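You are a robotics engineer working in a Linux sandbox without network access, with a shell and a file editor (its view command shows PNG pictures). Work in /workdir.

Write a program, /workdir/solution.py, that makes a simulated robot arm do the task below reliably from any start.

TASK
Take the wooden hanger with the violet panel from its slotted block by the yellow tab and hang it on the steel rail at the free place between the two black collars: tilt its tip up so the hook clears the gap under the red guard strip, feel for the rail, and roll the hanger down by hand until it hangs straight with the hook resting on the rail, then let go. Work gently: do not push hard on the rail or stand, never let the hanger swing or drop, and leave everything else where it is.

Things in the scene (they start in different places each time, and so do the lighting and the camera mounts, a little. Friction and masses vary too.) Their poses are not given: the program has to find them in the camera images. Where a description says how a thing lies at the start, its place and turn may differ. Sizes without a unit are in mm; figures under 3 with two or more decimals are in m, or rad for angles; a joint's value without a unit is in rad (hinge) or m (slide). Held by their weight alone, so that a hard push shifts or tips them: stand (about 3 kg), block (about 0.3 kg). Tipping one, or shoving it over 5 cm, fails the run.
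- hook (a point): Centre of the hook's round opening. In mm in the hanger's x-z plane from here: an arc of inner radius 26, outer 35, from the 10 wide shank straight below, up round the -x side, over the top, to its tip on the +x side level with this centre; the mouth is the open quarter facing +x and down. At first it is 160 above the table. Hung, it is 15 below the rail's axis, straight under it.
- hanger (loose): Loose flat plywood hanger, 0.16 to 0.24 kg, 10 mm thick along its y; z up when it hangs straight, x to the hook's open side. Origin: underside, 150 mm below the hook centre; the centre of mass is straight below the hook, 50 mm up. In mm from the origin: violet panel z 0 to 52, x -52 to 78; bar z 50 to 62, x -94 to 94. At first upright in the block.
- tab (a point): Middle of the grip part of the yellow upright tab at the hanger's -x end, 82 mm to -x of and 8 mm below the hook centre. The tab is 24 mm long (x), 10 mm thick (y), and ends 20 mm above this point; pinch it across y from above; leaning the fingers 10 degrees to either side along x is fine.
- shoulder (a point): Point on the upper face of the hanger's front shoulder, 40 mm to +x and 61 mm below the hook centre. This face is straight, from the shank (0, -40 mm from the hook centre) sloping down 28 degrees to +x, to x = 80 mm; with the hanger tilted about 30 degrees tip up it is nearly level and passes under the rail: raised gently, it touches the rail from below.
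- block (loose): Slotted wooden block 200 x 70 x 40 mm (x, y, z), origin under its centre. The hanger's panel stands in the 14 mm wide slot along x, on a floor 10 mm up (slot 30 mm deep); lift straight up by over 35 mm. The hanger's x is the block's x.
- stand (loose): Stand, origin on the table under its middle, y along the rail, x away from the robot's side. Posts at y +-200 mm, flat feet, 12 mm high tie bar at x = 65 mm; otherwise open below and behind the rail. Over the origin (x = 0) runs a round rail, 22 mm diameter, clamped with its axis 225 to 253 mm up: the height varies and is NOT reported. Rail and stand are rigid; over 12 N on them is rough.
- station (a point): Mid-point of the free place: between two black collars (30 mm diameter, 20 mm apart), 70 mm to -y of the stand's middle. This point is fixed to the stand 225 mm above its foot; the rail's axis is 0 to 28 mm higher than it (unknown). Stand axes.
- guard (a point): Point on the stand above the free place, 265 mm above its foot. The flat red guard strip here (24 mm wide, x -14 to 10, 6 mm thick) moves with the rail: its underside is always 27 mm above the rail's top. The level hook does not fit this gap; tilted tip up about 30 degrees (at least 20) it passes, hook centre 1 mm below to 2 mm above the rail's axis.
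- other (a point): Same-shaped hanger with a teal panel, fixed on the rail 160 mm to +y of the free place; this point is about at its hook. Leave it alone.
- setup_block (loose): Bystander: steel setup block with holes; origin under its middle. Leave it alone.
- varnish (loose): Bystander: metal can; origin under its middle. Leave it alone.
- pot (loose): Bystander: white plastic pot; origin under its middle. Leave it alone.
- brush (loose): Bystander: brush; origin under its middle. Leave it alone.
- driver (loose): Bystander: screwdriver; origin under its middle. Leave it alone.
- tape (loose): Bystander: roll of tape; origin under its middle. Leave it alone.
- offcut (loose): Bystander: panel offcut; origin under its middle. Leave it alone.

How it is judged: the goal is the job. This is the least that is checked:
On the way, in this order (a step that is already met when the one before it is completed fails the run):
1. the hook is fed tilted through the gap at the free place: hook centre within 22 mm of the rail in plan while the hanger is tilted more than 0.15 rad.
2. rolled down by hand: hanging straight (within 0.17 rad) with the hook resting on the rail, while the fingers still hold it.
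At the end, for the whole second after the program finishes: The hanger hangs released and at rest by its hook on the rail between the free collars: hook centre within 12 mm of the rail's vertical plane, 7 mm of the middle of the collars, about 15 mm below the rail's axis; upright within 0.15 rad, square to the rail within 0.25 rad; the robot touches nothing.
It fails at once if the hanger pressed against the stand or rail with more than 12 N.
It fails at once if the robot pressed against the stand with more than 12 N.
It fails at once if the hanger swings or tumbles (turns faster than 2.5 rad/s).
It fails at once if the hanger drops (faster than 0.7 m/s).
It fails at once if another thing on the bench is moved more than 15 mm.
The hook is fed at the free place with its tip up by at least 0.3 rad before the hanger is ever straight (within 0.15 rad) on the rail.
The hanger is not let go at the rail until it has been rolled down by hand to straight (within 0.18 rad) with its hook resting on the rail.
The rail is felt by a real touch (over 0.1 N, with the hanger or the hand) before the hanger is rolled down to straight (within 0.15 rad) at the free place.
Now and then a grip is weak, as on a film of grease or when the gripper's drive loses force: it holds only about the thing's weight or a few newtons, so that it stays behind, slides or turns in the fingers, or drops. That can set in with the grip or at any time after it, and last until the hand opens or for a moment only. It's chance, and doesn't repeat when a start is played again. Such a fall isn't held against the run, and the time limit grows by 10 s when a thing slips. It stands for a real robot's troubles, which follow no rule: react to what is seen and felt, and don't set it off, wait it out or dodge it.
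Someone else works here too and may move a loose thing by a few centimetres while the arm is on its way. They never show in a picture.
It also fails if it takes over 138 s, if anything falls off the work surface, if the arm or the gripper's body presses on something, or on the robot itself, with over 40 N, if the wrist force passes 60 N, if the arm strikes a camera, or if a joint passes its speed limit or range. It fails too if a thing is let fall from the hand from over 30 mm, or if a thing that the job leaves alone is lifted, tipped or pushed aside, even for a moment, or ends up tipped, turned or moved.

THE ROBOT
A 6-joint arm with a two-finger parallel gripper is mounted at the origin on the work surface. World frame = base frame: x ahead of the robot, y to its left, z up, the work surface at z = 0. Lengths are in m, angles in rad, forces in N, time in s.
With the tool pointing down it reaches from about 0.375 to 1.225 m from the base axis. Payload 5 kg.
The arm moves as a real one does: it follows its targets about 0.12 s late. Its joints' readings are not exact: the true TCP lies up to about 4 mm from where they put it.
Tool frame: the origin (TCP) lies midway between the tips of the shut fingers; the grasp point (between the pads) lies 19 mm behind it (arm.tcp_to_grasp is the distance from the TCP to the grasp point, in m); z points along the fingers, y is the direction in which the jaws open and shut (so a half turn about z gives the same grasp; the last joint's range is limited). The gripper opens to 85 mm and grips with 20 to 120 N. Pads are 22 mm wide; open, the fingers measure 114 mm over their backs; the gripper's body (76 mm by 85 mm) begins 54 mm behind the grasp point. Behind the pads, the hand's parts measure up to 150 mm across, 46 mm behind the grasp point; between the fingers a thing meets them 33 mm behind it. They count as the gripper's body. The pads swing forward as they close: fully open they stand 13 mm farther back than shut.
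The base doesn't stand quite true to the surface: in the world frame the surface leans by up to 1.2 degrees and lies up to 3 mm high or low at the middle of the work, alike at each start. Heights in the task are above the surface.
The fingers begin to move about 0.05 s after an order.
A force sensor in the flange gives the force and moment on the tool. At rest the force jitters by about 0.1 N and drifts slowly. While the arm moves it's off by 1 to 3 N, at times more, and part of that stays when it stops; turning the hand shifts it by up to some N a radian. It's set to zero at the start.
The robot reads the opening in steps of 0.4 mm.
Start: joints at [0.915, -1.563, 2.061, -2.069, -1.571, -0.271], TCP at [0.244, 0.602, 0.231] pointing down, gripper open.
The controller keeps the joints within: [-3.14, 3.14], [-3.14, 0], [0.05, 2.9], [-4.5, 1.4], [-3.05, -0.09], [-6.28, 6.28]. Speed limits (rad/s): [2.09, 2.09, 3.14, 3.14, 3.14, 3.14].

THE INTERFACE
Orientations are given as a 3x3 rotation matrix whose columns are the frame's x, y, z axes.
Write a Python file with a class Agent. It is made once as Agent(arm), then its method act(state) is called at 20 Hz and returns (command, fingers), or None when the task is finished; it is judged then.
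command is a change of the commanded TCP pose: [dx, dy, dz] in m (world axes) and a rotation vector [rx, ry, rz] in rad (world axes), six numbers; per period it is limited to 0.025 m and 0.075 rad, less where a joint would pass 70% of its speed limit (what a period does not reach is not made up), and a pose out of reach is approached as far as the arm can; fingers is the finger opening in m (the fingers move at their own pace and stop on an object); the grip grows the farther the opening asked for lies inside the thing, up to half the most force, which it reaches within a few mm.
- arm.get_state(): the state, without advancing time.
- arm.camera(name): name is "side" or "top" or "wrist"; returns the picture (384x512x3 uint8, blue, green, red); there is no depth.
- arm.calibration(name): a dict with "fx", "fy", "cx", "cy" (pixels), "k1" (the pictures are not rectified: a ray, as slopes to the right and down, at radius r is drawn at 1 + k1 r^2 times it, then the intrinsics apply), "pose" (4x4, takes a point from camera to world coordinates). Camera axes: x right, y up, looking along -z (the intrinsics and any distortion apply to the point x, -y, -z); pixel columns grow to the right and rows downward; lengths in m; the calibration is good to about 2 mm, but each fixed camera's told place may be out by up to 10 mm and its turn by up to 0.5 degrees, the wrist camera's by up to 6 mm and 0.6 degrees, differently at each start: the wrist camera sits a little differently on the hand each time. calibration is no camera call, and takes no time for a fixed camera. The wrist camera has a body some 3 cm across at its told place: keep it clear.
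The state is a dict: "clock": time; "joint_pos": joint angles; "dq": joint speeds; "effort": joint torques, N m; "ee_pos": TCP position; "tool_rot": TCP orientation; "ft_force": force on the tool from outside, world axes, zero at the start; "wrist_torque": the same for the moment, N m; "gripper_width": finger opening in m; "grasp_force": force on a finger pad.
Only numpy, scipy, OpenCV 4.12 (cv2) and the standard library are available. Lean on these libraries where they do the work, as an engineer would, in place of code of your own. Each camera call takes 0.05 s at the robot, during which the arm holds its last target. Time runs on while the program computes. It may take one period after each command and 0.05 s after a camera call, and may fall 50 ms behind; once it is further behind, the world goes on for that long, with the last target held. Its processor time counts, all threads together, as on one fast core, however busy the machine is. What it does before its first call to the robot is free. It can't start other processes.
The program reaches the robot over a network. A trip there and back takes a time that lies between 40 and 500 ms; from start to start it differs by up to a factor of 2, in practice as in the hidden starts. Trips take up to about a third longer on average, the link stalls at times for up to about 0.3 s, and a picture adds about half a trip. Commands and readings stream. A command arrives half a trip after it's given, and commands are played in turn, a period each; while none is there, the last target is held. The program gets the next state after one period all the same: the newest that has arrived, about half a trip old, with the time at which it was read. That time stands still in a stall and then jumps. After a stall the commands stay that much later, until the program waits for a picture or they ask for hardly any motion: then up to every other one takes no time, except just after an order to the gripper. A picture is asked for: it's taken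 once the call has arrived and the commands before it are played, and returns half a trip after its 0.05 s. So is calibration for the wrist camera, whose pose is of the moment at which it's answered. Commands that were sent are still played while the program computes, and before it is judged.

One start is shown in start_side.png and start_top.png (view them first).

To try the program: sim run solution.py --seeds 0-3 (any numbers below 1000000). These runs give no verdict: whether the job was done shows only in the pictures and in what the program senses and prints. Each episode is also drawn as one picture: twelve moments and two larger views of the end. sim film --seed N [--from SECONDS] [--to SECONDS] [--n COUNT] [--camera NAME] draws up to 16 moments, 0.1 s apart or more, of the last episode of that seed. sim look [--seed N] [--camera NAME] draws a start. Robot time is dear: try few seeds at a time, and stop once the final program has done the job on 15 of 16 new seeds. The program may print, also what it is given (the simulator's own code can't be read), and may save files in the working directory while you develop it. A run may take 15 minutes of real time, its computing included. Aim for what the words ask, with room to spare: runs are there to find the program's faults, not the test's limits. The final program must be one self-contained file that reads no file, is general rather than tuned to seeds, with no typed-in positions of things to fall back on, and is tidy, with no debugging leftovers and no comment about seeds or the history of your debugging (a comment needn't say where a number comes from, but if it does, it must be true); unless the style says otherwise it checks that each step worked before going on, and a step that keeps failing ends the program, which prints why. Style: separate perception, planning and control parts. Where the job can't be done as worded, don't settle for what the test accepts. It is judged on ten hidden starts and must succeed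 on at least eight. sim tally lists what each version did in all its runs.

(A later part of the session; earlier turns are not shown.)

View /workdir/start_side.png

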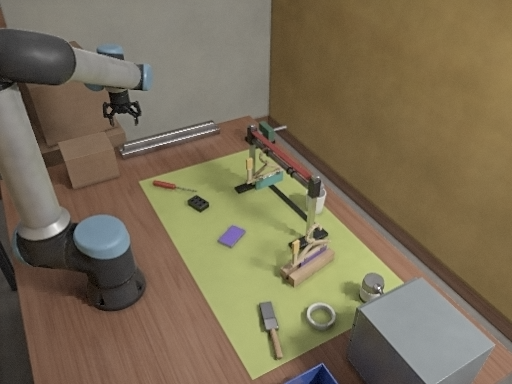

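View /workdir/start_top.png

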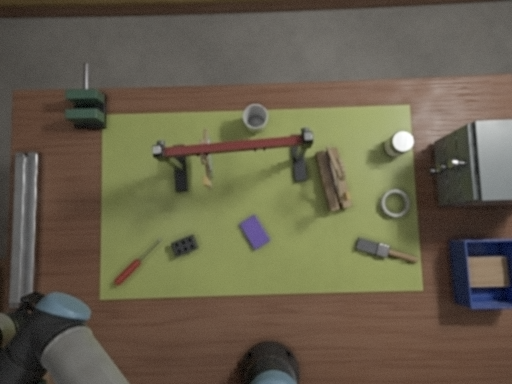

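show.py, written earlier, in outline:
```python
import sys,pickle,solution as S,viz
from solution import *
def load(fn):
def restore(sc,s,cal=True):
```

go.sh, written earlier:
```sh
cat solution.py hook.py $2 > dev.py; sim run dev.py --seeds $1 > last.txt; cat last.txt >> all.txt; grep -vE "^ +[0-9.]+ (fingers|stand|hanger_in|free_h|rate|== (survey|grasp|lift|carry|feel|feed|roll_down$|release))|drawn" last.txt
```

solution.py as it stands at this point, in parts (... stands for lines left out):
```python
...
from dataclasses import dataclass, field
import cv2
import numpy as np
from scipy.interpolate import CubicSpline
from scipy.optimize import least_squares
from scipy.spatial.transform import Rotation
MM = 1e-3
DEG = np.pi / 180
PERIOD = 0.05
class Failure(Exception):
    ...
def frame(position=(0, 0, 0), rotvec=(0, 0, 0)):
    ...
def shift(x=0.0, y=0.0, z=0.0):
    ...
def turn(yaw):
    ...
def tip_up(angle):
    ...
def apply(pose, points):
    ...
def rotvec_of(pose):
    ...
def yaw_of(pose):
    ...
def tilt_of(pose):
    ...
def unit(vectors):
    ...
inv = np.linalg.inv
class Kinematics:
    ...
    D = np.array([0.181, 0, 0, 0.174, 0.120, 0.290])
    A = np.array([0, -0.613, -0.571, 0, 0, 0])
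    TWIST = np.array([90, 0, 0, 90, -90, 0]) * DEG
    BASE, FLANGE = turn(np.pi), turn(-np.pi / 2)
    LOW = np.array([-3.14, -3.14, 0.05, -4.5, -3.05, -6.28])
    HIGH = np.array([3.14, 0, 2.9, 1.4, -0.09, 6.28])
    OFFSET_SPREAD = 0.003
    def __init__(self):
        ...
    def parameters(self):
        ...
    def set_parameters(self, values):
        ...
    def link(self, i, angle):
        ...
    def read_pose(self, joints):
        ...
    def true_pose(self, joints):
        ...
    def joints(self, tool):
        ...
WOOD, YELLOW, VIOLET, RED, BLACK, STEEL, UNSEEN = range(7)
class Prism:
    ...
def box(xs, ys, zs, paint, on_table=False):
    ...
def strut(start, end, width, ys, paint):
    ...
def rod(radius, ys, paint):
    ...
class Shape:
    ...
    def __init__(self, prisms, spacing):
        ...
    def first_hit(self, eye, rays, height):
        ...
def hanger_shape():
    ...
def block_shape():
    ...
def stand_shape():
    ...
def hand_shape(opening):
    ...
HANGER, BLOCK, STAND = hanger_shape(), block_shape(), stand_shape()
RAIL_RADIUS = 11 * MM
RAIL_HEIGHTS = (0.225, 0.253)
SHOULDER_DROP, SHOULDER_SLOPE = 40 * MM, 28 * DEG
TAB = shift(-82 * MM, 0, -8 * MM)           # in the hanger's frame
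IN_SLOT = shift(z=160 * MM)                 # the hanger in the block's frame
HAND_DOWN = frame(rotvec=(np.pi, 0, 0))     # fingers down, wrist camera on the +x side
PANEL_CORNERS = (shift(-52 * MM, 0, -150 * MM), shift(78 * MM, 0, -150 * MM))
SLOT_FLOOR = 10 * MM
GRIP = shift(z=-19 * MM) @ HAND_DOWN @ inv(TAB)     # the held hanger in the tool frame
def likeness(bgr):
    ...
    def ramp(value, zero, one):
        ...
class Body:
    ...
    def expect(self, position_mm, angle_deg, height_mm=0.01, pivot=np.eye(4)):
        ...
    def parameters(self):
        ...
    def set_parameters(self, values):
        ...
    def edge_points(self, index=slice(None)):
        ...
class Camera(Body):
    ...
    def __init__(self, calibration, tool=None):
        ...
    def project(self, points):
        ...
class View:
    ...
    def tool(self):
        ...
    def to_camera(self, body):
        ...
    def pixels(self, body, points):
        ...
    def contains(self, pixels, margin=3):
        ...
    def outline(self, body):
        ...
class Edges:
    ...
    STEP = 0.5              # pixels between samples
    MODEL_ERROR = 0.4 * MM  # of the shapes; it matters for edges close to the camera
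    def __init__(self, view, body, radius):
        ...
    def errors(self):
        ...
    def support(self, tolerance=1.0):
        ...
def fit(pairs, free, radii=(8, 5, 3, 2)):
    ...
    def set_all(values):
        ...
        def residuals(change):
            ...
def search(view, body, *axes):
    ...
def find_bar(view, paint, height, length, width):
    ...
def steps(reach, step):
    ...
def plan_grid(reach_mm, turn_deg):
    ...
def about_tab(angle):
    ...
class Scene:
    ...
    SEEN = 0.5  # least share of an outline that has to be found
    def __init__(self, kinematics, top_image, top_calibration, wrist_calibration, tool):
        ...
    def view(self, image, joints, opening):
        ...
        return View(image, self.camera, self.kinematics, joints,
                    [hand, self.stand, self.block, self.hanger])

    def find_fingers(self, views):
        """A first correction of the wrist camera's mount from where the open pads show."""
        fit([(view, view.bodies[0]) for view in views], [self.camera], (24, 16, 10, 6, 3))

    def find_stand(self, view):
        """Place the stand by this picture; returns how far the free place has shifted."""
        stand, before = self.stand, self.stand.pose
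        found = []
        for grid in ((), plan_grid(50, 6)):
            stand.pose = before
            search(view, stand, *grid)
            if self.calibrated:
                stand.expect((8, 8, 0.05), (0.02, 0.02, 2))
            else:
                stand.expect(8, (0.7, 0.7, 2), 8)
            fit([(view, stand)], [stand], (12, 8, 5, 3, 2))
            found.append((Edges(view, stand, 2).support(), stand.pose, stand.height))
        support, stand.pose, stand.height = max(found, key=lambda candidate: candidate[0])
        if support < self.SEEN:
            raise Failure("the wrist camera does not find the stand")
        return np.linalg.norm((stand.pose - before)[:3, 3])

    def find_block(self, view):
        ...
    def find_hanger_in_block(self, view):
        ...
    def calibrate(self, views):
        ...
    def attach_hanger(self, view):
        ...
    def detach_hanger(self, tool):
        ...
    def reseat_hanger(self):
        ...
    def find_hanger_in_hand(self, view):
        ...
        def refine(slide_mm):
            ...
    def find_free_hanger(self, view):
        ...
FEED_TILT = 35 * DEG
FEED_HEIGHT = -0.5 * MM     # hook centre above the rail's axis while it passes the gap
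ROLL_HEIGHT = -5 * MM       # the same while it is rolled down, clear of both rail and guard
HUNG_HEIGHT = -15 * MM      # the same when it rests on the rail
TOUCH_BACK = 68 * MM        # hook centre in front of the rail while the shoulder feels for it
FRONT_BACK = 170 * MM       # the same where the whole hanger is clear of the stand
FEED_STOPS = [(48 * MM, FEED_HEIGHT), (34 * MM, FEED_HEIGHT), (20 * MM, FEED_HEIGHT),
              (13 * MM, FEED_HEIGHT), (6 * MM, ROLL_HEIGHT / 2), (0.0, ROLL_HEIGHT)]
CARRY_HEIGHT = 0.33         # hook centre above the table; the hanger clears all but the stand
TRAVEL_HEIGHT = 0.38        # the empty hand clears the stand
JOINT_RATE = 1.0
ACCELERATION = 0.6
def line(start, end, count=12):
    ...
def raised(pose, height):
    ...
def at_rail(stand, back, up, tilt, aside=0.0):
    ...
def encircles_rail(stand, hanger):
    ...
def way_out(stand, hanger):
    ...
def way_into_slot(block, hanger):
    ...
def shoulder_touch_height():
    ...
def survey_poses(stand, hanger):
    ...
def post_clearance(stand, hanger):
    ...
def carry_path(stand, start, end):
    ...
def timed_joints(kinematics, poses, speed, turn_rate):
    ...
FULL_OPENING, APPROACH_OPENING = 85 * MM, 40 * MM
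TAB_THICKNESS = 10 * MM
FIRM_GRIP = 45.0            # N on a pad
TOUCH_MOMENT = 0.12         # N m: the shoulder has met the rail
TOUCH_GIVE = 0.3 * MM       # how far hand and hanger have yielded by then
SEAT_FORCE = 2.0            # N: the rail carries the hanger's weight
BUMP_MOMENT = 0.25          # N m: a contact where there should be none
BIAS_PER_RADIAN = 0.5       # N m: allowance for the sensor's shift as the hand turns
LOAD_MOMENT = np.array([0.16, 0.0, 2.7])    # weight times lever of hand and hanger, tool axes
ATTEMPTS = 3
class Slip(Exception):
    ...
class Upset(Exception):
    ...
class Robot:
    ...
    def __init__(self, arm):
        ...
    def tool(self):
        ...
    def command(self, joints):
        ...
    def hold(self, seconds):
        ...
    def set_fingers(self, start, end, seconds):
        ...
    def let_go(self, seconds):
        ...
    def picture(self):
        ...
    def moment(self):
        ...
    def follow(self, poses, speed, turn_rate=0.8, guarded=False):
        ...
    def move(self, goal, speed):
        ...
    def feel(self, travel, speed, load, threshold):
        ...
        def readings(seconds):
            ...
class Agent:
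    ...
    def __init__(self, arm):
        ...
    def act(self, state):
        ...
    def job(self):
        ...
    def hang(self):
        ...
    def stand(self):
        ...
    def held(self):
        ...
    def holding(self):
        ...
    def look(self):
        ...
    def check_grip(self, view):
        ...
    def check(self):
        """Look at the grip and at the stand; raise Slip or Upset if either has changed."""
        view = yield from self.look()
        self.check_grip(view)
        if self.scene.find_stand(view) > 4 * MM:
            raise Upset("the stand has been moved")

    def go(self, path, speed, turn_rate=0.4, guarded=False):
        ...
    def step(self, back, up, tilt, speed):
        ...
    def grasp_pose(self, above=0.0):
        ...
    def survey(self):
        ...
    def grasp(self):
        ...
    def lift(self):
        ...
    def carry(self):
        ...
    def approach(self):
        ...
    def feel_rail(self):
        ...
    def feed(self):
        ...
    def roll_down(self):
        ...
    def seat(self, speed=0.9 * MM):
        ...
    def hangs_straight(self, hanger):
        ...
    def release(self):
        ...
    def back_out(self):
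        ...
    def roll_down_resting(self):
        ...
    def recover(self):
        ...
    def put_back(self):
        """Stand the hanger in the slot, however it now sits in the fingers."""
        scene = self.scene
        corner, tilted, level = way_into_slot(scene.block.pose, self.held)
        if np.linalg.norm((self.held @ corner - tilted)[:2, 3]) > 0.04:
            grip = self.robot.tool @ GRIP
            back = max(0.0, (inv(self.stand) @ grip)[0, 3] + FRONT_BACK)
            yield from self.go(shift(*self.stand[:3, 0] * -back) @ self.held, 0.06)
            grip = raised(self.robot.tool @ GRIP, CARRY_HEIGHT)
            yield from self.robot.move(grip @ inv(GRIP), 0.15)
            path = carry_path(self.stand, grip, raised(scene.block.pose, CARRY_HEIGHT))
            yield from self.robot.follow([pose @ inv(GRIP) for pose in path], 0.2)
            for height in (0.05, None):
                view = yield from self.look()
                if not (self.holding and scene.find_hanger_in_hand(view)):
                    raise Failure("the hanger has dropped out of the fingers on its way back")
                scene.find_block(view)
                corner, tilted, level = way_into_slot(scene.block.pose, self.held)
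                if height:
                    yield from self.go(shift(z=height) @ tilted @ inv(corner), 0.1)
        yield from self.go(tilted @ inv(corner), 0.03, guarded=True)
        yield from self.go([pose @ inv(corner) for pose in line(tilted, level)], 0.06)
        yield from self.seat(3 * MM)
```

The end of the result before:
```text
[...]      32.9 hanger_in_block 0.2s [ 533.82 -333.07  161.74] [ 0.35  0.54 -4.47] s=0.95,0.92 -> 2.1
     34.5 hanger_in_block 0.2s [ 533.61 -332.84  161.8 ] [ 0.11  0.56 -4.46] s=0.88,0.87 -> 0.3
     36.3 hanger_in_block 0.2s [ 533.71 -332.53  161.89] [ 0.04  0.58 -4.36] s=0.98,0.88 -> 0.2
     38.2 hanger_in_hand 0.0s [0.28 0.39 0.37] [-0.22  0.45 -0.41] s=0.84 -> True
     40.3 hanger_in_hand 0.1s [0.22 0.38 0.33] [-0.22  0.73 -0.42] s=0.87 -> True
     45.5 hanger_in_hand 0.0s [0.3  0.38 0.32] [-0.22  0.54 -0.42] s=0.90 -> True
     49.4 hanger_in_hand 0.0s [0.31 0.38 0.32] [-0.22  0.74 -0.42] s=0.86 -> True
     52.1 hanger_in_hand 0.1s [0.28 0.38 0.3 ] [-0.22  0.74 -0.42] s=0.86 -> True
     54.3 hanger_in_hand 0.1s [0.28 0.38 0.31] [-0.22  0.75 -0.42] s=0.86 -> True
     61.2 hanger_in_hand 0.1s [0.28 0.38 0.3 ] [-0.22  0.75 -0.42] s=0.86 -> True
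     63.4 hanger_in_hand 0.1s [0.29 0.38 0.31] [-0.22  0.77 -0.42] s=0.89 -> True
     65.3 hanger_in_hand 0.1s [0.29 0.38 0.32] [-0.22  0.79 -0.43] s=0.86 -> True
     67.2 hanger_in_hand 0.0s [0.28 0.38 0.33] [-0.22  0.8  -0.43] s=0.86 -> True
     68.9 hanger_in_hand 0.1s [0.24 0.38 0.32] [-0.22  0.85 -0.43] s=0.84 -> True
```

```bash
cd /workdir; grep " stand " last.txt | cut -c1-110; python3 - <<'E'
from show import *
L,sc=load('d/r202234_67.pkl');r=[]
for e in L['ev']:
    if e[0]=='find_stand':
        restore(sc,e[4]);v=sc.view(*L['views'][e[2]][:3]);r.append((Edges(v,sc.stand,2).support(),e[1],viz.draw(S,v,[sc.stand],k=2)))
r.sort(key=lambda x:x[0]);print([x[:2] for x in r[:4]]);cv2.imwrite('m.png',viz.grid([x[2] for x in r[:4]],2))
E
sed -i 's/self.seat(3 \* MM)/self.seat(1.3 * MM)/' solution.py
mk(){ (echo "PHASE,DELAY,DUR,OPEN=$1"; cat inj_base.py) > inj.py; }; mk "'carry',20,1000,0.00993"; sh go.sh 111 inj.py; grep -E "in_hand|block" last.txt | head -16
```

View /workdir/m.png

```text
      4.8 stand 0.2s [652.44 160.04 235.41] [0.36 0.03 1.25] h=228.5 s=0.80 -> 22.6
      7.2 stand 0.2s [654.08 158.5  232.4 ] [-0.33  0.84  0.75] h=224.7 s=0.80 -> 3.8
     14.3 rate 0.9s cam [-0.4   5.   -1.65 -0.19  0.11 -0.57] off [ 0.49 -0.15  1.59  3.17 -0.53  4.54] stand 
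     49.4 stand 0.1s [646.06 157.67 234.02] [0.33 0.87 0.12] h=229.8 s=0.97 -> 0.5
     52.1 stand 0.1s [645.58 157.43 234.03] [0.33 0.87 0.17] h=229.8 s=0.98 -> 0.5
     54.3 stand 0.2s [645.79 157.48 234.02] [0.33 0.87 0.17] h=229.8 s=0.74 -> 0.2
     61.2 stand 0.1s [645.65 157.51 234.02] [0.33 0.87 0.18] h=229.8 s=0.99 -> 0.1
     63.4 stand 0.2s [645.47 157.5  234.02] [0.33 0.86 0.14] h=229.8 s=0.72 -> 0.2
     65.3 stand 0.2s [645.4  157.53 234.02] [0.32 0.86 0.19] h=229.8 s=0.68 -> 0.1
     67.2 stand 0.2s [645.5  157.66 234.03] [0.32 0.87 0.16] h=229.8 s=0.55 -> 0.2
     68.9 stand 0.2s [646.14 157.71 234.04] [0.31 0.9  0.29] h=229.8 s=0.75 -> 0.6
     70.5 stand 0.2s [646.56 157.71 234.07] [0.3  0.93 0.3 ] h=229.8 s=0.77 -> 0.4
     72.1 stand 0.2s [646.45 157.8  234.11] [0.29 0.98 0.18] h=229.8 s=0.84 -> 0.1
     75.0 stand 0.2s [645.71 157.98 234.14] [ 0.28  0.94 -0.07] h=229.8 s=0.72 -> 0.8
     77.1 stand 0.2s [645.69 157.89 234.16] [ 0.28  0.91 -0.04] h=229.8 s=0.99 -> 0.1
     83.2 stand 0.2s [645.73 158.02 234.19] [ 0.28  0.88 -0.01] h=229.8 s=1.00 -> 0.1
     87.5 stand 0.2s [646.21 158.34 234.17] [0.28 0.9  0.15] h=229.8 s=0.75 -> 0.6
     88.4 stand 0.2s [646.24 158.35 234.17] [0.28 0.91 0.15] h=229.8 s=0.76 -> 0.0
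     89.4 stand 0.2s [646.25 158.34 234.16] [0.27 0.92 0.14] h=229.8 s=0.76 -> 0.0
[(np.float64(0.5455789043103106), 67.25), (np.float64(0.6840880318035861), 65.325), (np.float64(0.7204162132643797), 75.0417), (np.float64(0.7246597956198013), 63.4083)]
seed 111: ran (117.27 s, 10.28 s of it while the program computed)
  peaks (forces smoothed over 0.04 s; joint_speed as a share of its limit): {'wrist_N': 3.65, 'joint_speed': 0.39}
  printed:
    26.3 INJECT
      inj 3 58.9 9.4
      inj 6 58.9 9.4
      inj 9 35.9 9.4
      inj 12 4.3 9.8
      inj 15 4.0 9.8
      inj 18 3.9 9.8
      inj 21 3.9 9.8
      inj 24 3.9 9.8
      inj 27 3.9 9.8
      inj 30 3.9 9.8
      inj 33 3.9 9.8
      inj 36 3.9 9.8
      inj 39 3.9 9.8
    Taking a new grip: the hanger has moved in the fingers
     28.8 == recover
     28.8 == put_back
       feel False rise at rest 0.24
       feel True rise at rest 0.42
       feel True rise at rest 4.21
       hung [ -0.04   0.25 -15.52] [-0.    0.06 -0.05]
       hung [  0.08   0.34 -14.98] [-0.04  1.34  0.64]
    The hanger hangs at the free place.
       rise -1.56 guard share {'put_back': 0.2, 'carry': 0.21, 'feel_rail': 0.16, 'feed': 0.18, 'roll_down': 0.14} minsupport {'stand': 0.72, 'hanger_in_block': 0.82, 'hanger_in_hand': 0.68, 'free_hanger': 0.8}
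    saved d/r203877_47.pkl
1 run
     11.1 hanger_in_block 0.3s [ 565.14 -199.04  161.71] [ -0.22  -0.15 -20.21] s=0.86,0.96 -> 11.8
     14.7 hanger_in_block 0.3s [ 564.25 -197.83  165.24] [ -0.19   0.07 -19.97] s=0.99,0.84 -> 4.1
     17.6 hanger_in_block 0.3s [ 560.08 -197.89  162.76] [  0.06   0.7  -21.17] s=0.94,0.90 -> 0.4
     19.6 hanger_in_block 0.3s [ 560.   -197.57  162.75] [ -0.03   0.72 -21.02] s=0.95,0.82 -> 0.2
     21.7 hanger_in_hand 0.0s [0.16 0.44 0.13] [-0.42  0.83 -0.55] s=0.68 -> True
     23.9 hanger_in_hand 0.0s [0.07 0.44 0.11] [-0.41  0.61 -0.55] s=0.83 -> True
     28.8 hanger_in_hand 1.0s [-6.88  0.45 -6.54] [-0.2  42.64 -0.69] s=0.83 -> True
     33.9 hanger_in_hand 1.0s [-7.8   0.46 -6.9 ] [-0.19 43.61 -0.69] s=0.88 -> True
     37.5 hanger_in_hand 1.0s [-6.86  0.45 -7.27] [-0.19 42.33 -0.69] s=0.80 -> True
     57.1 hanger_in_block 0.3s [ 550.37 -193.66  161.8 ] [ -0.     0.51 -20.95] s=0.94,0.90 -> 3.2
     58.9 hanger_in_block 0.3s [ 550.23 -193.56  161.82] [ -0.07   0.53 -20.98] s=0.98,0.90 -> 0.2
     60.9 hanger_in_block 0.3s [ 550.34 -193.28  161.88] [ -0.17   0.56 -20.81] s=0.95,0.86 -> 0.1
     63.0 hanger_in_hand 0.0s [0.46 0.39 0.19] [-0.4   0.48 -0.44] s=0.77 -> True
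     65.2 hanger_in_hand 0.0s [0.53 0.4  0.18] [-0.39  0.54 -0.44] s=0.83 -> True
     70.0 hanger_in_hand 0.1s [0.46 0.39 0.19] [-0.39  0.85 -0.45] s=0.87 -> True
     73.9 hanger_in_hand 0.0s [0.47 0.39 0.17] [-0.39  0.91 -0.45] s=0.88 -> True
```

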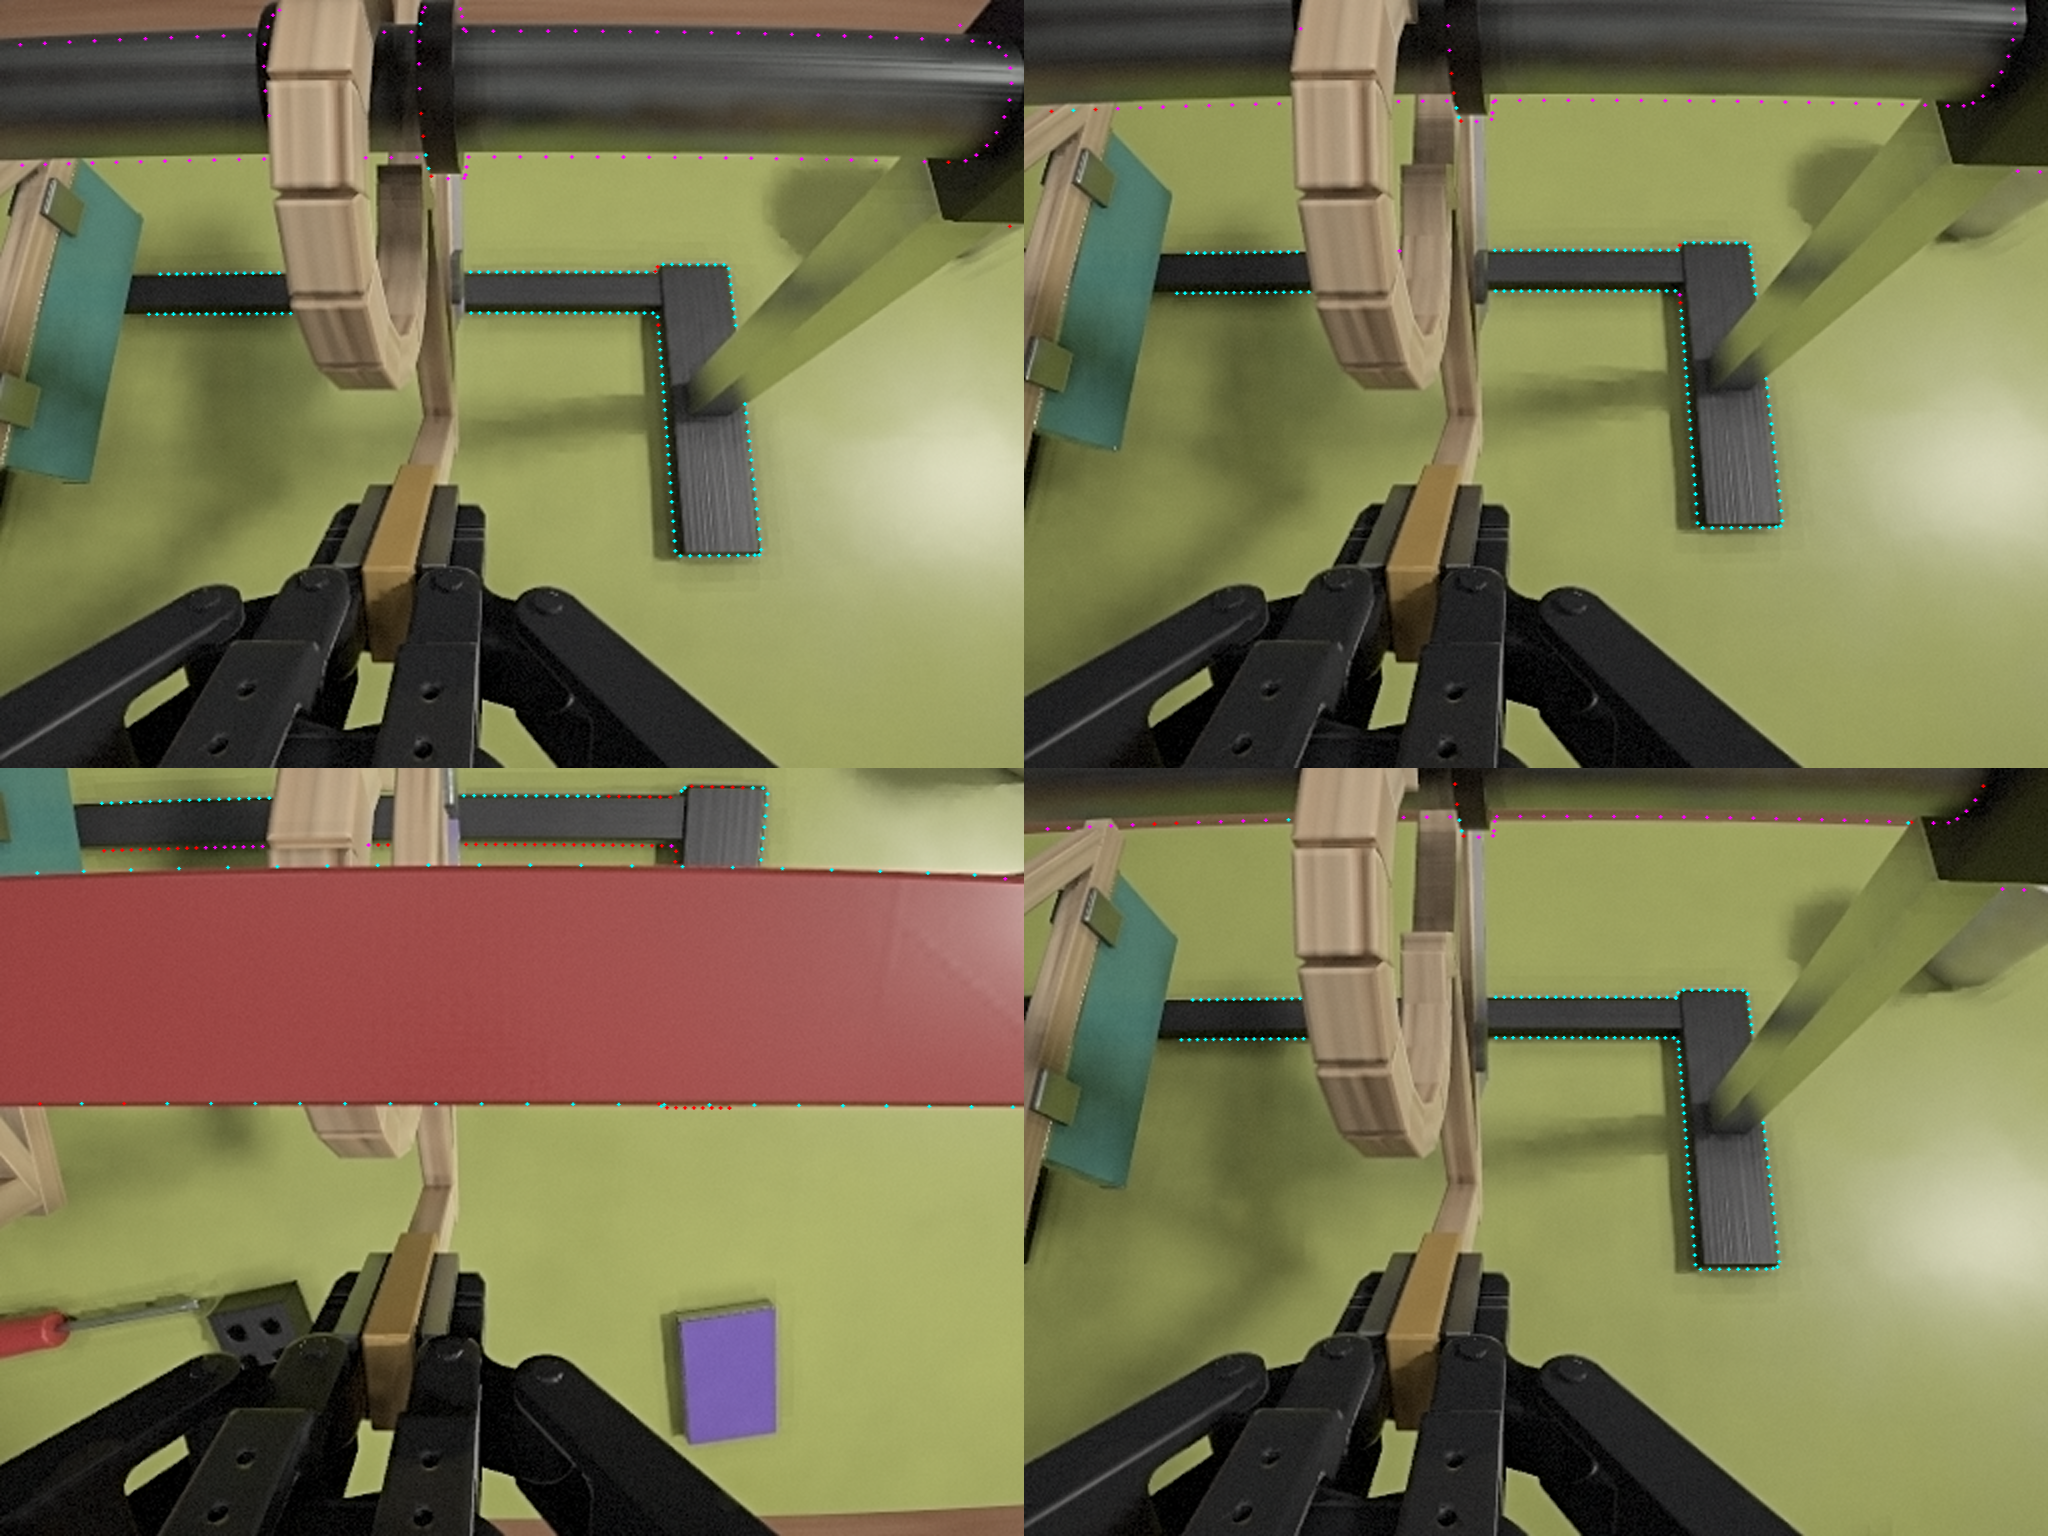

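```bash
cd /workdir; sim film --seed 111 --from 27 --to 58 --n 16 --camera side; cat solution.py | sed -n '/^# Planning/,$p'
```

```text
picture: /workdir/pics/part_0_111.png
# Planning
# ======================================================================================

FEED_TILT = 35 * DEG
FEED_HEIGHT = -0.5 * MM     # hook centre above the rail's axis while it passes the gap
ROLL_HEIGHT = -5 * MM       # the same while it is rolled down, clear of both rail and guard
HUNG_HEIGHT = -15 * MM      # the same when it rests on the rail
TOUCH_BACK = 68 * MM        # hook centre in front of the rail while the shoulder feels for it
FRONT_BACK = 170 * MM       # the same where the whole hanger is clear of the stand
FEED_STOPS = [(48 * MM, FEED_HEIGHT), (34 * MM, FEED_HEIGHT), (20 * MM, FEED_HEIGHT),
              (13 * MM, FEED_HEIGHT), (6 * MM, ROLL_HEIGHT / 2), (0.0, ROLL_HEIGHT)]
CARRY_HEIGHT = 0.33         # hook centre above the table; the hanger clears all but the stand
TRAVEL_HEIGHT = 0.38        # the empty hand clears the stand
JOINT_RATE = 1.0
ACCELERATION = 0.6


def line(start, end, count=12):
    """Poses from start to end: the origin moves straight and the axes turn evenly."""
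    rotation = rotvec_of(inv(start) @ end)
    return [shift(*(end - start)[:3, 3] * s) @ start @ frame(rotvec=rotation * s)
            for s in np.linspace(0, 1, count)]


def raised(pose, height):
    return shift(z=height - pose[2, 3]) @ pose


def at_rail(stand, back, up, tilt, aside=0.0):
    """Hanger pose square to the rail, with the hook centre back from and above the free place."""
    return stand @ shift(-back, aside, up) @ tip_up(tilt)


def encircles_rail(stand, hanger):
    x, _, z = (inv(stand) @ hanger)[:3, 3]
    return np.hypot(x, z) < 18 * MM


def way_out(stand, hanger):
    """Hanger poses that take the hook off the rail, in the plane in which it is now."""
    x, aside, _ = (inv(stand) @ hanger)[:3, 3]
    up = FEED_HEIGHT + 1 * MM   # the tip may have to pass over a collar
    if encircles_rail(stand, hanger):
        stops = [(0, ROLL_HEIGHT, tilt_of(inv(stand) @ hanger)), (0, ROLL_HEIGHT, FEED_TILT),
                 (10 * MM, up, FEED_TILT)]
    else:
        stops = [(-x, up, FEED_TILT)]
    stops.append((max(-x, TOUCH_BACK), up, FEED_TILT))
    return [at_rail(stand, *stop, aside) for stop in stops]


def way_into_slot(block, hanger):
    """How to stand a turned hanger in the slot: lower its lowest corner in, then rock it level.

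    Returns that corner in the hanger's frame and the corner's poses before and after rocking.
    The motion suits both a firm grip and one in which the tab turns freely.
    """
    seen = inv(block) @ hanger
    corner = min(PANEL_CORNERS, key=lambda c: (seen @ c)[2, 3])
    x, y, z = (seen @ corner)[:3, 3]
    if not (abs(x) < 0.1 and abs(y) < 0.01 and z < 0.045):
        x = corner[0, 3] - 13 * MM
    level = block @ shift(x, 0, SLOT_FLOOR + 3 * MM)
    return corner, level @ tip_up(tilt_of(seen)), level


def shoulder_touch_height():
    """Hook centre above the rail's axis when the tilted shoulder meets the rail."""
    slope = FEED_TILT - SHOULDER_SLOPE
    return (SHOULDER_DROP * np.cos(SHOULDER_SLOPE) - RAIL_RADIUS
            - TOUCH_BACK * np.sin(slope)) / np.cos(slope)


def survey_poses(stand, hanger):
    """Tool poses that show the stand from above and from the front, and the hanger aslant."""
    return ([stand @ shift(-0.05, 0.06, 0.17) @ tip_up(0.25) @ HAND_DOWN,
             stand @ shift(-0.125, 0.0, 0.145) @ tip_up(0.8) @ HAND_DOWN],
            raised(hanger @ shift(-0.04, -0.10), TRAVEL_HEIGHT)
            @ frame(rotvec=(0.45, 0, 0)) @ HAND_DOWN)


def post_clearance(stand, hanger):
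    """Plan distance from the carried hanger and the hand to the stand's posts and rail."""
    outline = np.array([(x, 0, 0) for x in np.linspace(-94, 94, 9)]
                       + [(x, y, 0) for x in (-120, -44) for y in (-70, 70)] + [(0, -45, 0)]) * MM
    x, y, _ = apply(inv(stand) @ hanger, outline).T
    return np.hypot(x, y - np.clip(y, -130 * MM, 270 * MM)).min() - 22 * MM


def carry_path(stand, start, end):
    """Hanger poses from start to end on the shortest of some curves that stay clear of the stand."""
    best = (np.inf, None)
    for back in (0.0, 0.1, 0.16, 0.22, 0.28):
        for aside in (0.0, 0.06):
            via = inv(stand) @ start
            via[0, 3], via[1, 3] = min(via[0, 3], -back), via[1, 3] - aside
            via = (stand @ via)[:3, 3]
            path = line(start, end, 21)
            for s, pose in zip(np.linspace(0, 1, 21), path):
                pose[:3, 3] = ((1 - s) ** 3 * start[:3, 3] + 3 * s * (1 - s) * via
                               + s ** 3 * end[:3, 3])
            tight = sum(max(0, 0.06 - post_clearance(stand, pose)) for pose in path)
            cost = np.linalg.norm(np.diff(path, axis=0)[:, :3, 3], axis=1).sum() + 10 * tight
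            if cost < best[0]:
                best = (cost, path)
    return best[1]


def timed_joints(kinematics, poses, speed, turn_rate):
    """Joint readings for each control period along the tool poses, starting and ending at rest."""
    joints = [kinematics.joints(pose) for pose in poses]
    if any(q is None for q in joints):
        raise Failure("a pose that the job needs is out of the arm's reach")
    strides = np.diff(poses, axis=0)[:, :3, 3]
    turns = [rotvec_of(inv(a) @ b) for a, b in zip(poses, poses[1:])]
    needs = [np.linalg.norm(strides, axis=1) / speed,
             np.sqrt(np.linalg.norm(np.gradient(strides, axis=0), axis=1) / ACCELERATION),
             np.linalg.norm(turns, axis=1) / turn_rate,
             np.abs(np.diff(joints, axis=0)).max(axis=1) / JOINT_RATE]
    times = np.r_[0, np.cumsum(np.max(needs, axis=0) + 1e-6)]
    pace = max(needs[0].sum() * speed / 0.3, needs[2].sum() * turn_rate) / times[-1]
    ramp = np.clip(min(pace, times[-1]), 0.25, 0.7)
    count = int((times[-1] + ramp) / PERIOD) + 2
    ends = np.minimum(np.arange(count) + 0.5, count - 0.5 - np.arange(count)) * PERIOD
    rate = np.sin(np.minimum(ends / ramp, 1) * np.pi / 2) ** 2
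    return CubicSpline(times, joints)(np.cumsum(rate) / rate.sum() * times[-1])


# ======================================================================================
# Control
# ======================================================================================

FULL_OPENING, APPROACH_OPENING = 85 * MM, 40 * MM
TAB_THICKNESS = 10 * MM
FIRM_GRIP = 45.0            # N on a pad
TOUCH_MOMENT = 0.12         # N m: the shoulder has met the rail
TOUCH_GIVE = 0.3 * MM       # how far hand and hanger have yielded by then
SEAT_FORCE = 2.0            # N: the rail carries the hanger's weight
BUMP_MOMENT = 0.25          # N m: a contact where there should be none
BIAS_PER_RADIAN = 0.5       # N m: allowance for the sensor's shift as the hand turns
LOAD_MOMENT = np.array([0.16, 0.0, 2.7])    # weight times lever of hand and hanger, tool axes
ATTEMPTS = 3


class Slip(Exception):
    """The hanger does not sit in the fingers as it should."""


class Upset(Exception):
    """The stand is not where it was, or a contact was not as expected."""


class Robot:
    """Streams paths to the arm. Methods that take time are generators of commands."""

    def __init__(self, arm):
        self.arm = arm
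        self.kinematics = Kinematics()
        self.state = None
        self.joints = None  # last commanded
        self.fingers = FULL_OPENING

    @property
    def tool(self):
        return self.kinematics.true_pose(self.joints)

    def command(self, joints):
        old, new = (self.kinematics.read_pose(q) for q in (self.joints, joints))
        self.joints = joints
        return np.r_[(new - old)[:3, 3], rotvec_of(new @ inv(old))]

    def hold(self, seconds):
        for _ in range(round(seconds / PERIOD)):
            yield np.zeros(6)

    def set_fingers(self, start, end, seconds):
        for self.fingers in np.linspace(start, end, round(seconds / PERIOD)):
            yield np.zeros(6)

    def let_go(self, seconds):
        """Ease the grip off over this time, so that the hanger settles, then open."""
        yield from self.set_fingers(TAB_THICKNESS - 1 * MM, TAB_THICKNESS + 0.6 * MM, seconds)
        yield from self.set_fingers(TAB_THICKNESS + 0.6 * MM, APPROACH_OPENING, 0.7)

    def picture(self):
        """A wrist picture, taken once the arm has come to rest."""
        yield from self.hold(0.3)
        image = self.arm.camera("wrist")
        self.state = self.arm.get_state()
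        return image

    def moment(self):
        """The moment at the wrist in tool axes, less what the hand and the hanger weigh."""
        axes = np.array(self.state["tool_rot"])
        return self.state["wrist_torque"] @ axes + np.cross(LOAD_MOMENT, axes[2])

    def follow(self, poses, speed, turn_rate=0.8, guarded=False):
        """Run along the tool poses; returns whether it got to their end.

        A guarded motion ends when the wrist feels a bump: the hand then goes back to where it
        was just before.
        """
        baseline, start = self.moment(), self.tool
        trail, strained = [self.joints], 0
        for joints in timed_joints(self.kinematics, poses, speed, turn_rate):
            yield self.command(joints)
            if not guarded:
                continue
            turned = np.linalg.norm(rotvec_of(inv(start) @ self.tool))
            if np.linalg.norm(self.moment() - baseline) < BUMP_MOMENT + BIAS_PER_RADIAN * turned:
                trail.append(self.state["joint_pos"])
                strained = 0
            else:
                strained += 1
            if strained == 2:
                yield from self.move(self.kinematics.true_pose(trail[-3:][0]), speed * 2)
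                return False
        return True

    def move(self, goal, speed):
        yield from self.follow(line(self.tool, goal), speed)

    def feel(self, travel, speed, load, threshold):
        """Creep along the travel until load() rises by the threshold.

        The sensor wanders while the arm moves, so the rise is taken over the last second and
        counts only if it has grown further once the arm has stopped.
        Returns the tool pose at which the threshold was passed, or None without a contact.
        """
        def readings(seconds):
            values = []
            for command in self.hold(seconds):
                yield command
                values.append(load())
            return values

        history = (yield from readings(0.4)) * 3
        for joints in timed_joints(self.kinematics, line(self.tool, shift(*travel) @ self.tool),
                                   speed, 1.0):
            clock = self.state["clock"]
            yield self.command(joints)
            if self.state["clock"] == clock:
                yield from self.hold(PERIOD)    # the link has stalled: do not press on blindly
                continue
            history.append(load())
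            baseline = np.median(history[-24:-12])
            if np.mean(history[-2:]) - baseline > threshold:
                contact = self.kinematics.true_pose(self.state["joint_pos"])
                stopped = yield from readings(0.8)
                if np.mean(stopped[-4:]) - baseline > 1.4 * threshold:
                    return contact
        return None


class Agent:
    """The job as a sequence of steps, each of them checked before the next."""

    def __init__(self, arm):
        self.robot = Robot(arm)
        self.scene = None
        self.rail_felt = False
        self.felt_rise = 0.0    # of the rail above where it is seen
        self.commands = self.job()

    def act(self, state):
        self.robot.state = state
        try:
            return next(self.commands), self.robot.fingers
        except StopIteration:
            return None
        except Failure as failure:
            print("Giving up:", failure)
            return None

    def job(self):
        yield from self.survey()
        for _ in range(ATTEMPTS):
            try:
                yield from self.grasp()
                yield from self.lift()
                yield from self.carry()
                yield from self.hang()
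            except Slip as slip:
                print("Taking a new grip:", slip)
                yield from self.recover()
            else:
                yield from self.release()
                return
        raise Failure("the hanger keeps slipping in the fingers")

    def hang(self):
        for _ in range(ATTEMPTS):
            try:
                yield from self.approach()
                if not self.rail_felt:
                    yield from self.feel_rail()
                yield from self.feed()
                yield from self.roll_down()
                return
            except Upset as upset:
                print("Backing out:", upset)
                yield from self.back_out()
            except Slip as slip:
                if not (self.holding and encircles_rail(self.stand, self.held)):
                    raise
                print("Rolling down on the rail:", slip)
                yield from self.roll_down_resting()
                return
        raise Failure("the hook cannot be fed onto the rail")

    # ---- looking and moving ----

    @property
    def stand(self):
        """World pose of the free place, at the height at which the rail was felt."""
        return self.scene.stand.pose @ shift(z=self.felt_rise)

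    @property
    def held(self):
        """World pose of the hanger in the fingers."""
        return self.robot.tool @ self.scene.hanger.pose

    @property
    def holding(self):
        return self.robot.state["gripper_width"] > TAB_THICKNESS / 2

    def look(self):
        image = yield from self.robot.picture()
        state = self.robot.state
        return self.scene.view(image, state["joint_pos"], state["gripper_width"])

    def check_grip(self, view):
        """Raise Slip unless the hanger sits firmly and as it was gripped."""
        scene, before = self.scene, self.scene.hanger.pose
        if not self.holding:
            raise Slip("the fingers are empty")
        if not scene.find_hanger_in_hand(view):
            raise Failure("the wrist camera does not find the hanger in the fingers")
        change = inv(scene.gripped) @ scene.hanger.pose
        if np.linalg.norm(change[:3, 3]) > 2.5 * MM or abs(tilt_of(change)) > 2 * DEG:
            raise Slip("the hanger has moved in the fingers")
        if self.robot.state["grasp_force"] < FIRM_GRIP:
            raise Slip("the grip is weak")
        if self.rail_felt:
            scene.hanger.pose = before  # the felt height goes with this pose

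    def check(self):
        """Look at the grip and at the stand; raise Slip or Upset if either has changed."""
        view = yield from self.look()
        self.check_grip(view)
        if self.scene.find_stand(view) > 4 * MM:
            raise Upset("the stand has been moved")

    def go(self, path, speed, turn_rate=0.4, guarded=False):
        """Move the held hanger along a path, or straight to a pose; returns whether it arrived."""
        path = path if isinstance(path, list) else line(self.held, path)
        to_tool = inv(self.scene.hanger.pose)
        tools = [pose @ to_tool for pose in path]
        return (yield from self.robot.follow(tools, speed, turn_rate, guarded))

    def step(self, back, up, tilt, speed):
        """A guarded move at the free place, checked afterwards."""
        arrived = yield from self.go(at_rail(self.stand, back, up, tilt), speed, guarded=True)
        yield from self.check()
        if not arrived:
            self.rail_felt = False
            raise Upset("the hanger met something")

    def grasp_pose(self, above=0.0):
        return self.scene.hanger.pose @ shift(z=above) @ inv(GRIP)

    # ---- the steps ----

    def survey(self):
        """Find everything roughly from above, then exactly with the wrist camera."""
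        robot, arm = self.robot, self.robot.arm
        robot.joints = np.array(robot.state["joint_pos"])
        self.scene = scene = Scene(robot.kinematics, arm.camera("top"), arm.calibration("top"),
                                   arm.calibration("wrist"), robot.tool)
        stand_poses, hanger_pose = survey_poses(self.stand, scene.hanger.pose)
        yield from robot.move(raised(robot.tool, TRAVEL_HEIGHT), 0.3)
        views = []
        for pose in stand_poses:
            yield from robot.move(pose, 0.35)
            views.append((yield from self.look()))
            scene.find_fingers(views)
            scene.find_stand(views[-1])
        yield from robot.move(hanger_pose, 0.35)
        views.append((yield from self.look()))
        scene.find_hanger_in_block(views[-1])
        yield from robot.move(raised(self.grasp_pose(), TRAVEL_HEIGHT), 0.3)
        yield from robot.move(self.grasp_pose(0.09), 0.25)
        views.append((yield from self.look()))
        scene.find_hanger_in_block(views[-1])
        scene.calibrate(views)

    def grasp(self):
        """Come down over the tab in stages, following it if it is moved, and pinch it."""
        robot, scene = self.robot, self.scene
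        robot.fingers = APPROACH_OPENING
        for _ in range(ATTEMPTS + 1):
            yield from robot.move(self.grasp_pose(0.045), 0.15)
            if scene.find_hanger_in_block((yield from self.look())) > 4 * MM:
                continue
            yield from robot.move(self.grasp_pose(), 0.08)
            if scene.find_hanger_in_block((yield from self.look())) < 2 * MM:
                break
            yield from robot.move(shift(z=0.045) @ robot.tool, 0.1)
        else:
            raise Failure("the hanger does not stay where it was seen")
        yield from robot.set_fingers(APPROACH_OPENING, 0.0, 1.0)
        view = yield from self.look()
        scene.attach_hanger(view)
        self.check_grip(view)

    def lift(self):
        yield from self.go(self.held @ shift(z=0.045), 0.05)
        self.check_grip((yield from self.look()))
        yield from self.go(raised(self.held, CARRY_HEIGHT), 0.2)

    def carry(self):
        """Bring the hanger in front of the free place, its shoulder well below the rail."""
        front = at_rail(self.stand, FRONT_BACK, HUNG_HEIGHT, 0)
        yield from self.go(carry_path(self.stand, self.held, raised(front, CARRY_HEIGHT)), 0.25)
        self.check_grip((yield from self.look()))
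        for goal in (front, at_rail(self.stand, 0.115, HUNG_HEIGHT, 22 * DEG)):
            if not (yield from self.go(goal, 0.08, guarded=True)):
                self.check_grip((yield from self.look()))
                raise Failure("the hanger met something on its way to the rail")
        view = yield from self.look()
        self.check_grip(view)
        self.scene.find_stand(view)

    def approach(self):
        """Pass the shoulder under the rail and tilt the tip up."""
        yield from self.step(TOUCH_BACK, FEED_HEIGHT - 2 * MM, FEED_TILT, 0.04)

    def feel_rail(self):
        """Raise the shoulder until it touches the rail, and take the rail's height from that."""
        expected = shoulder_touch_height()
        yield from self.step(TOUCH_BACK, expected - 4 * MM, FEED_TILT, 0.015)
        stand, hanger = self.stand, self.scene.hanger.pose
        tool = yield from self.robot.feel(stand[:3, 2] * 10 * MM, 1.3 * MM,
                                          lambda: -self.robot.moment()[1], TOUCH_MOMENT)
        yield from self.go(at_rail(stand, TOUCH_BACK, FEED_HEIGHT, FEED_TILT), 0.025)
        yield from self.check()
        if tool is None:
            raise Upset("the shoulder did not find the rail")
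        self.felt_rise += (inv(stand) @ tool @ hanger)[2, 3] - TOUCH_GIVE - expected
        self.rail_felt = True

    def feed(self):
        """Pass the hook through the gap in short steps, since the stand may be moved meanwhile."""
        for back, up in FEED_STOPS:
            yield from self.step(back, up, FEED_TILT, 0.02)

    def roll_down(self):
        """Turn the hanger straight about its hook, then lower the hook onto the rail."""
        yield from self.step(0, ROLL_HEIGHT, 0, 0.05)
        yield from self.step(0, HUNG_HEIGHT + 2.5 * MM, 0, 0.01)
        seated = yield from self.seat()
        yield from self.check()
        if not (seated and self.hangs_straight(self.held)):
            raise Upset("the hook did not come to rest on the rail")

    def seat(self, speed=0.9 * MM):
        """Lower the hanger until something carries its weight; returns whether anything does."""
        robot, up = self.robot, self.stand[:3, 2]
        tool = yield from robot.feel(-up * 8 * MM, speed, lambda: robot.state["ft_force"] @ up,
                                     SEAT_FORCE)
        if tool is not None:
            yield from robot.move(shift(*-up * 0.15 * MM) @ tool, 0.01)
        return tool is not None

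    def hangs_straight(self, hanger):
        pose = inv(self.stand) @ hanger
        off = np.abs(pose[:3, 3] - (0, 0, HUNG_HEIGHT))
        return np.all(off < np.array([5, 5.5, 5]) * MM) and abs(tilt_of(pose)) < 4 * DEG

    def release(self):
        """Open slowly, draw back, and see that the hanger hangs still at the free place."""
        robot, scene = self.robot, self.scene
        scene.detach_hanger(robot.tool)
        yield from robot.let_go(1.0)
        yield from robot.move(self.stand @ shift(-0.125, 0, 0.07) @ tip_up(0.45) @ HAND_DOWN, 0.1)
        tilts = []
        while len(tilts) < 3 or np.ptp(tilts[-3:]) > 0.7 * DEG:
            if len(tilts) == 12:
                raise Failure("the released hanger does not come to rest")
            view = yield from self.look()
            scene.find_stand(view)
            if not scene.find_free_hanger(view):
                raise Failure("the released hanger is not on the rail")
            tilts.append(tilt_of(scene.hanger.pose))
        if not self.hangs_straight(scene.hanger.pose):
            raise Failure("the released hanger does not hang straight at the free place")
        print("The hanger hangs at the free place.")

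    # ---- recovery ----

    def back_out(self):
        for pose in way_out(self.stand, self.held):
            yield from self.go(pose, 0.025)

    def roll_down_resting(self):
        """After a slip with the hook round the rail: roll the hanger down on the rail itself."""
        for _ in range(ATTEMPTS):
            x, _, z = (inv(self.stand) @ self.held)[:3, 3]
            resting = np.hypot(x, z) > -HUNG_HEIGHT - 2.5 * MM
            up = -np.hypot(x, z) if resting else HUNG_HEIGHT + 2.5 * MM
            yield from self.go(at_rail(self.stand, 0, up, 0), 0.02, 0.25)
            if not resting:
                yield from self.seat()
            view = yield from self.look()
            if self.scene.find_hanger_in_hand(view) and self.hangs_straight(self.held):
                return
        raise Failure("the hanger slipped at the rail and cannot be rolled straight")

    def recover(self):
        """Get the hanger to stand in its block again, with the open hand above it."""
        robot, scene = self.robot, self.scene
        if self.holding:
            yield from self.put_back()
        scene.detach_hanger(robot.tool)
        if np.linalg.norm((scene.hanger.pose - scene.block.pose)[:2, 3]) > 0.1:
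            raise Failure("the hanger has dropped out of the fingers away from its block")
        scene.reseat_hanger()
        yield from robot.let_go(2.5 if self.holding else 0.1)
        yield from robot.move(shift(z=0.05) @ robot.tool, 0.1)
        yield from robot.move(self.grasp_pose(0.09), 0.15)
        scene.find_hanger_in_block((yield from self.look()))
        self.rail_felt = False

    def put_back(self):
        """Stand the hanger in the slot, however it now sits in the fingers."""
        scene = self.scene
        corner, tilted, level = way_into_slot(scene.block.pose, self.held)
        if np.linalg.norm((self.held @ corner - tilted)[:2, 3]) > 0.04:
            grip = self.robot.tool @ GRIP
            back = max(0.0, (inv(self.stand) @ grip)[0, 3] + FRONT_BACK)
            yield from self.go(shift(*self.stand[:3, 0] * -back) @ self.held, 0.06)
            grip = raised(self.robot.tool @ GRIP, CARRY_HEIGHT)
            yield from self.robot.move(grip @ inv(GRIP), 0.15)
            path = carry_path(self.stand, grip, raised(scene.block.pose, CARRY_HEIGHT))
            yield from self.robot.follow([pose @ inv(GRIP) for pose in path], 0.2)
            for height in (0.05, None):
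                view = yield from self.look()
                if not (self.holding and scene.find_hanger_in_hand(view)):
                    raise Failure("the hanger has dropped out of the fingers on its way back")
                scene.find_block(view)
                corner, tilted, level = way_into_slot(scene.block.pose, self.held)
                if height:
                    yield from self.go(shift(z=height) @ tilted @ inv(corner), 0.1)
        yield from self.go(tilted @ inv(corner), 0.03, guarded=True)
        yield from self.go([pose @ inv(corner) for pose in line(tilted, level)], 0.06)
        yield from self.seat(1.3 * MM)
```

View /workdir/pics/part_0_111.png

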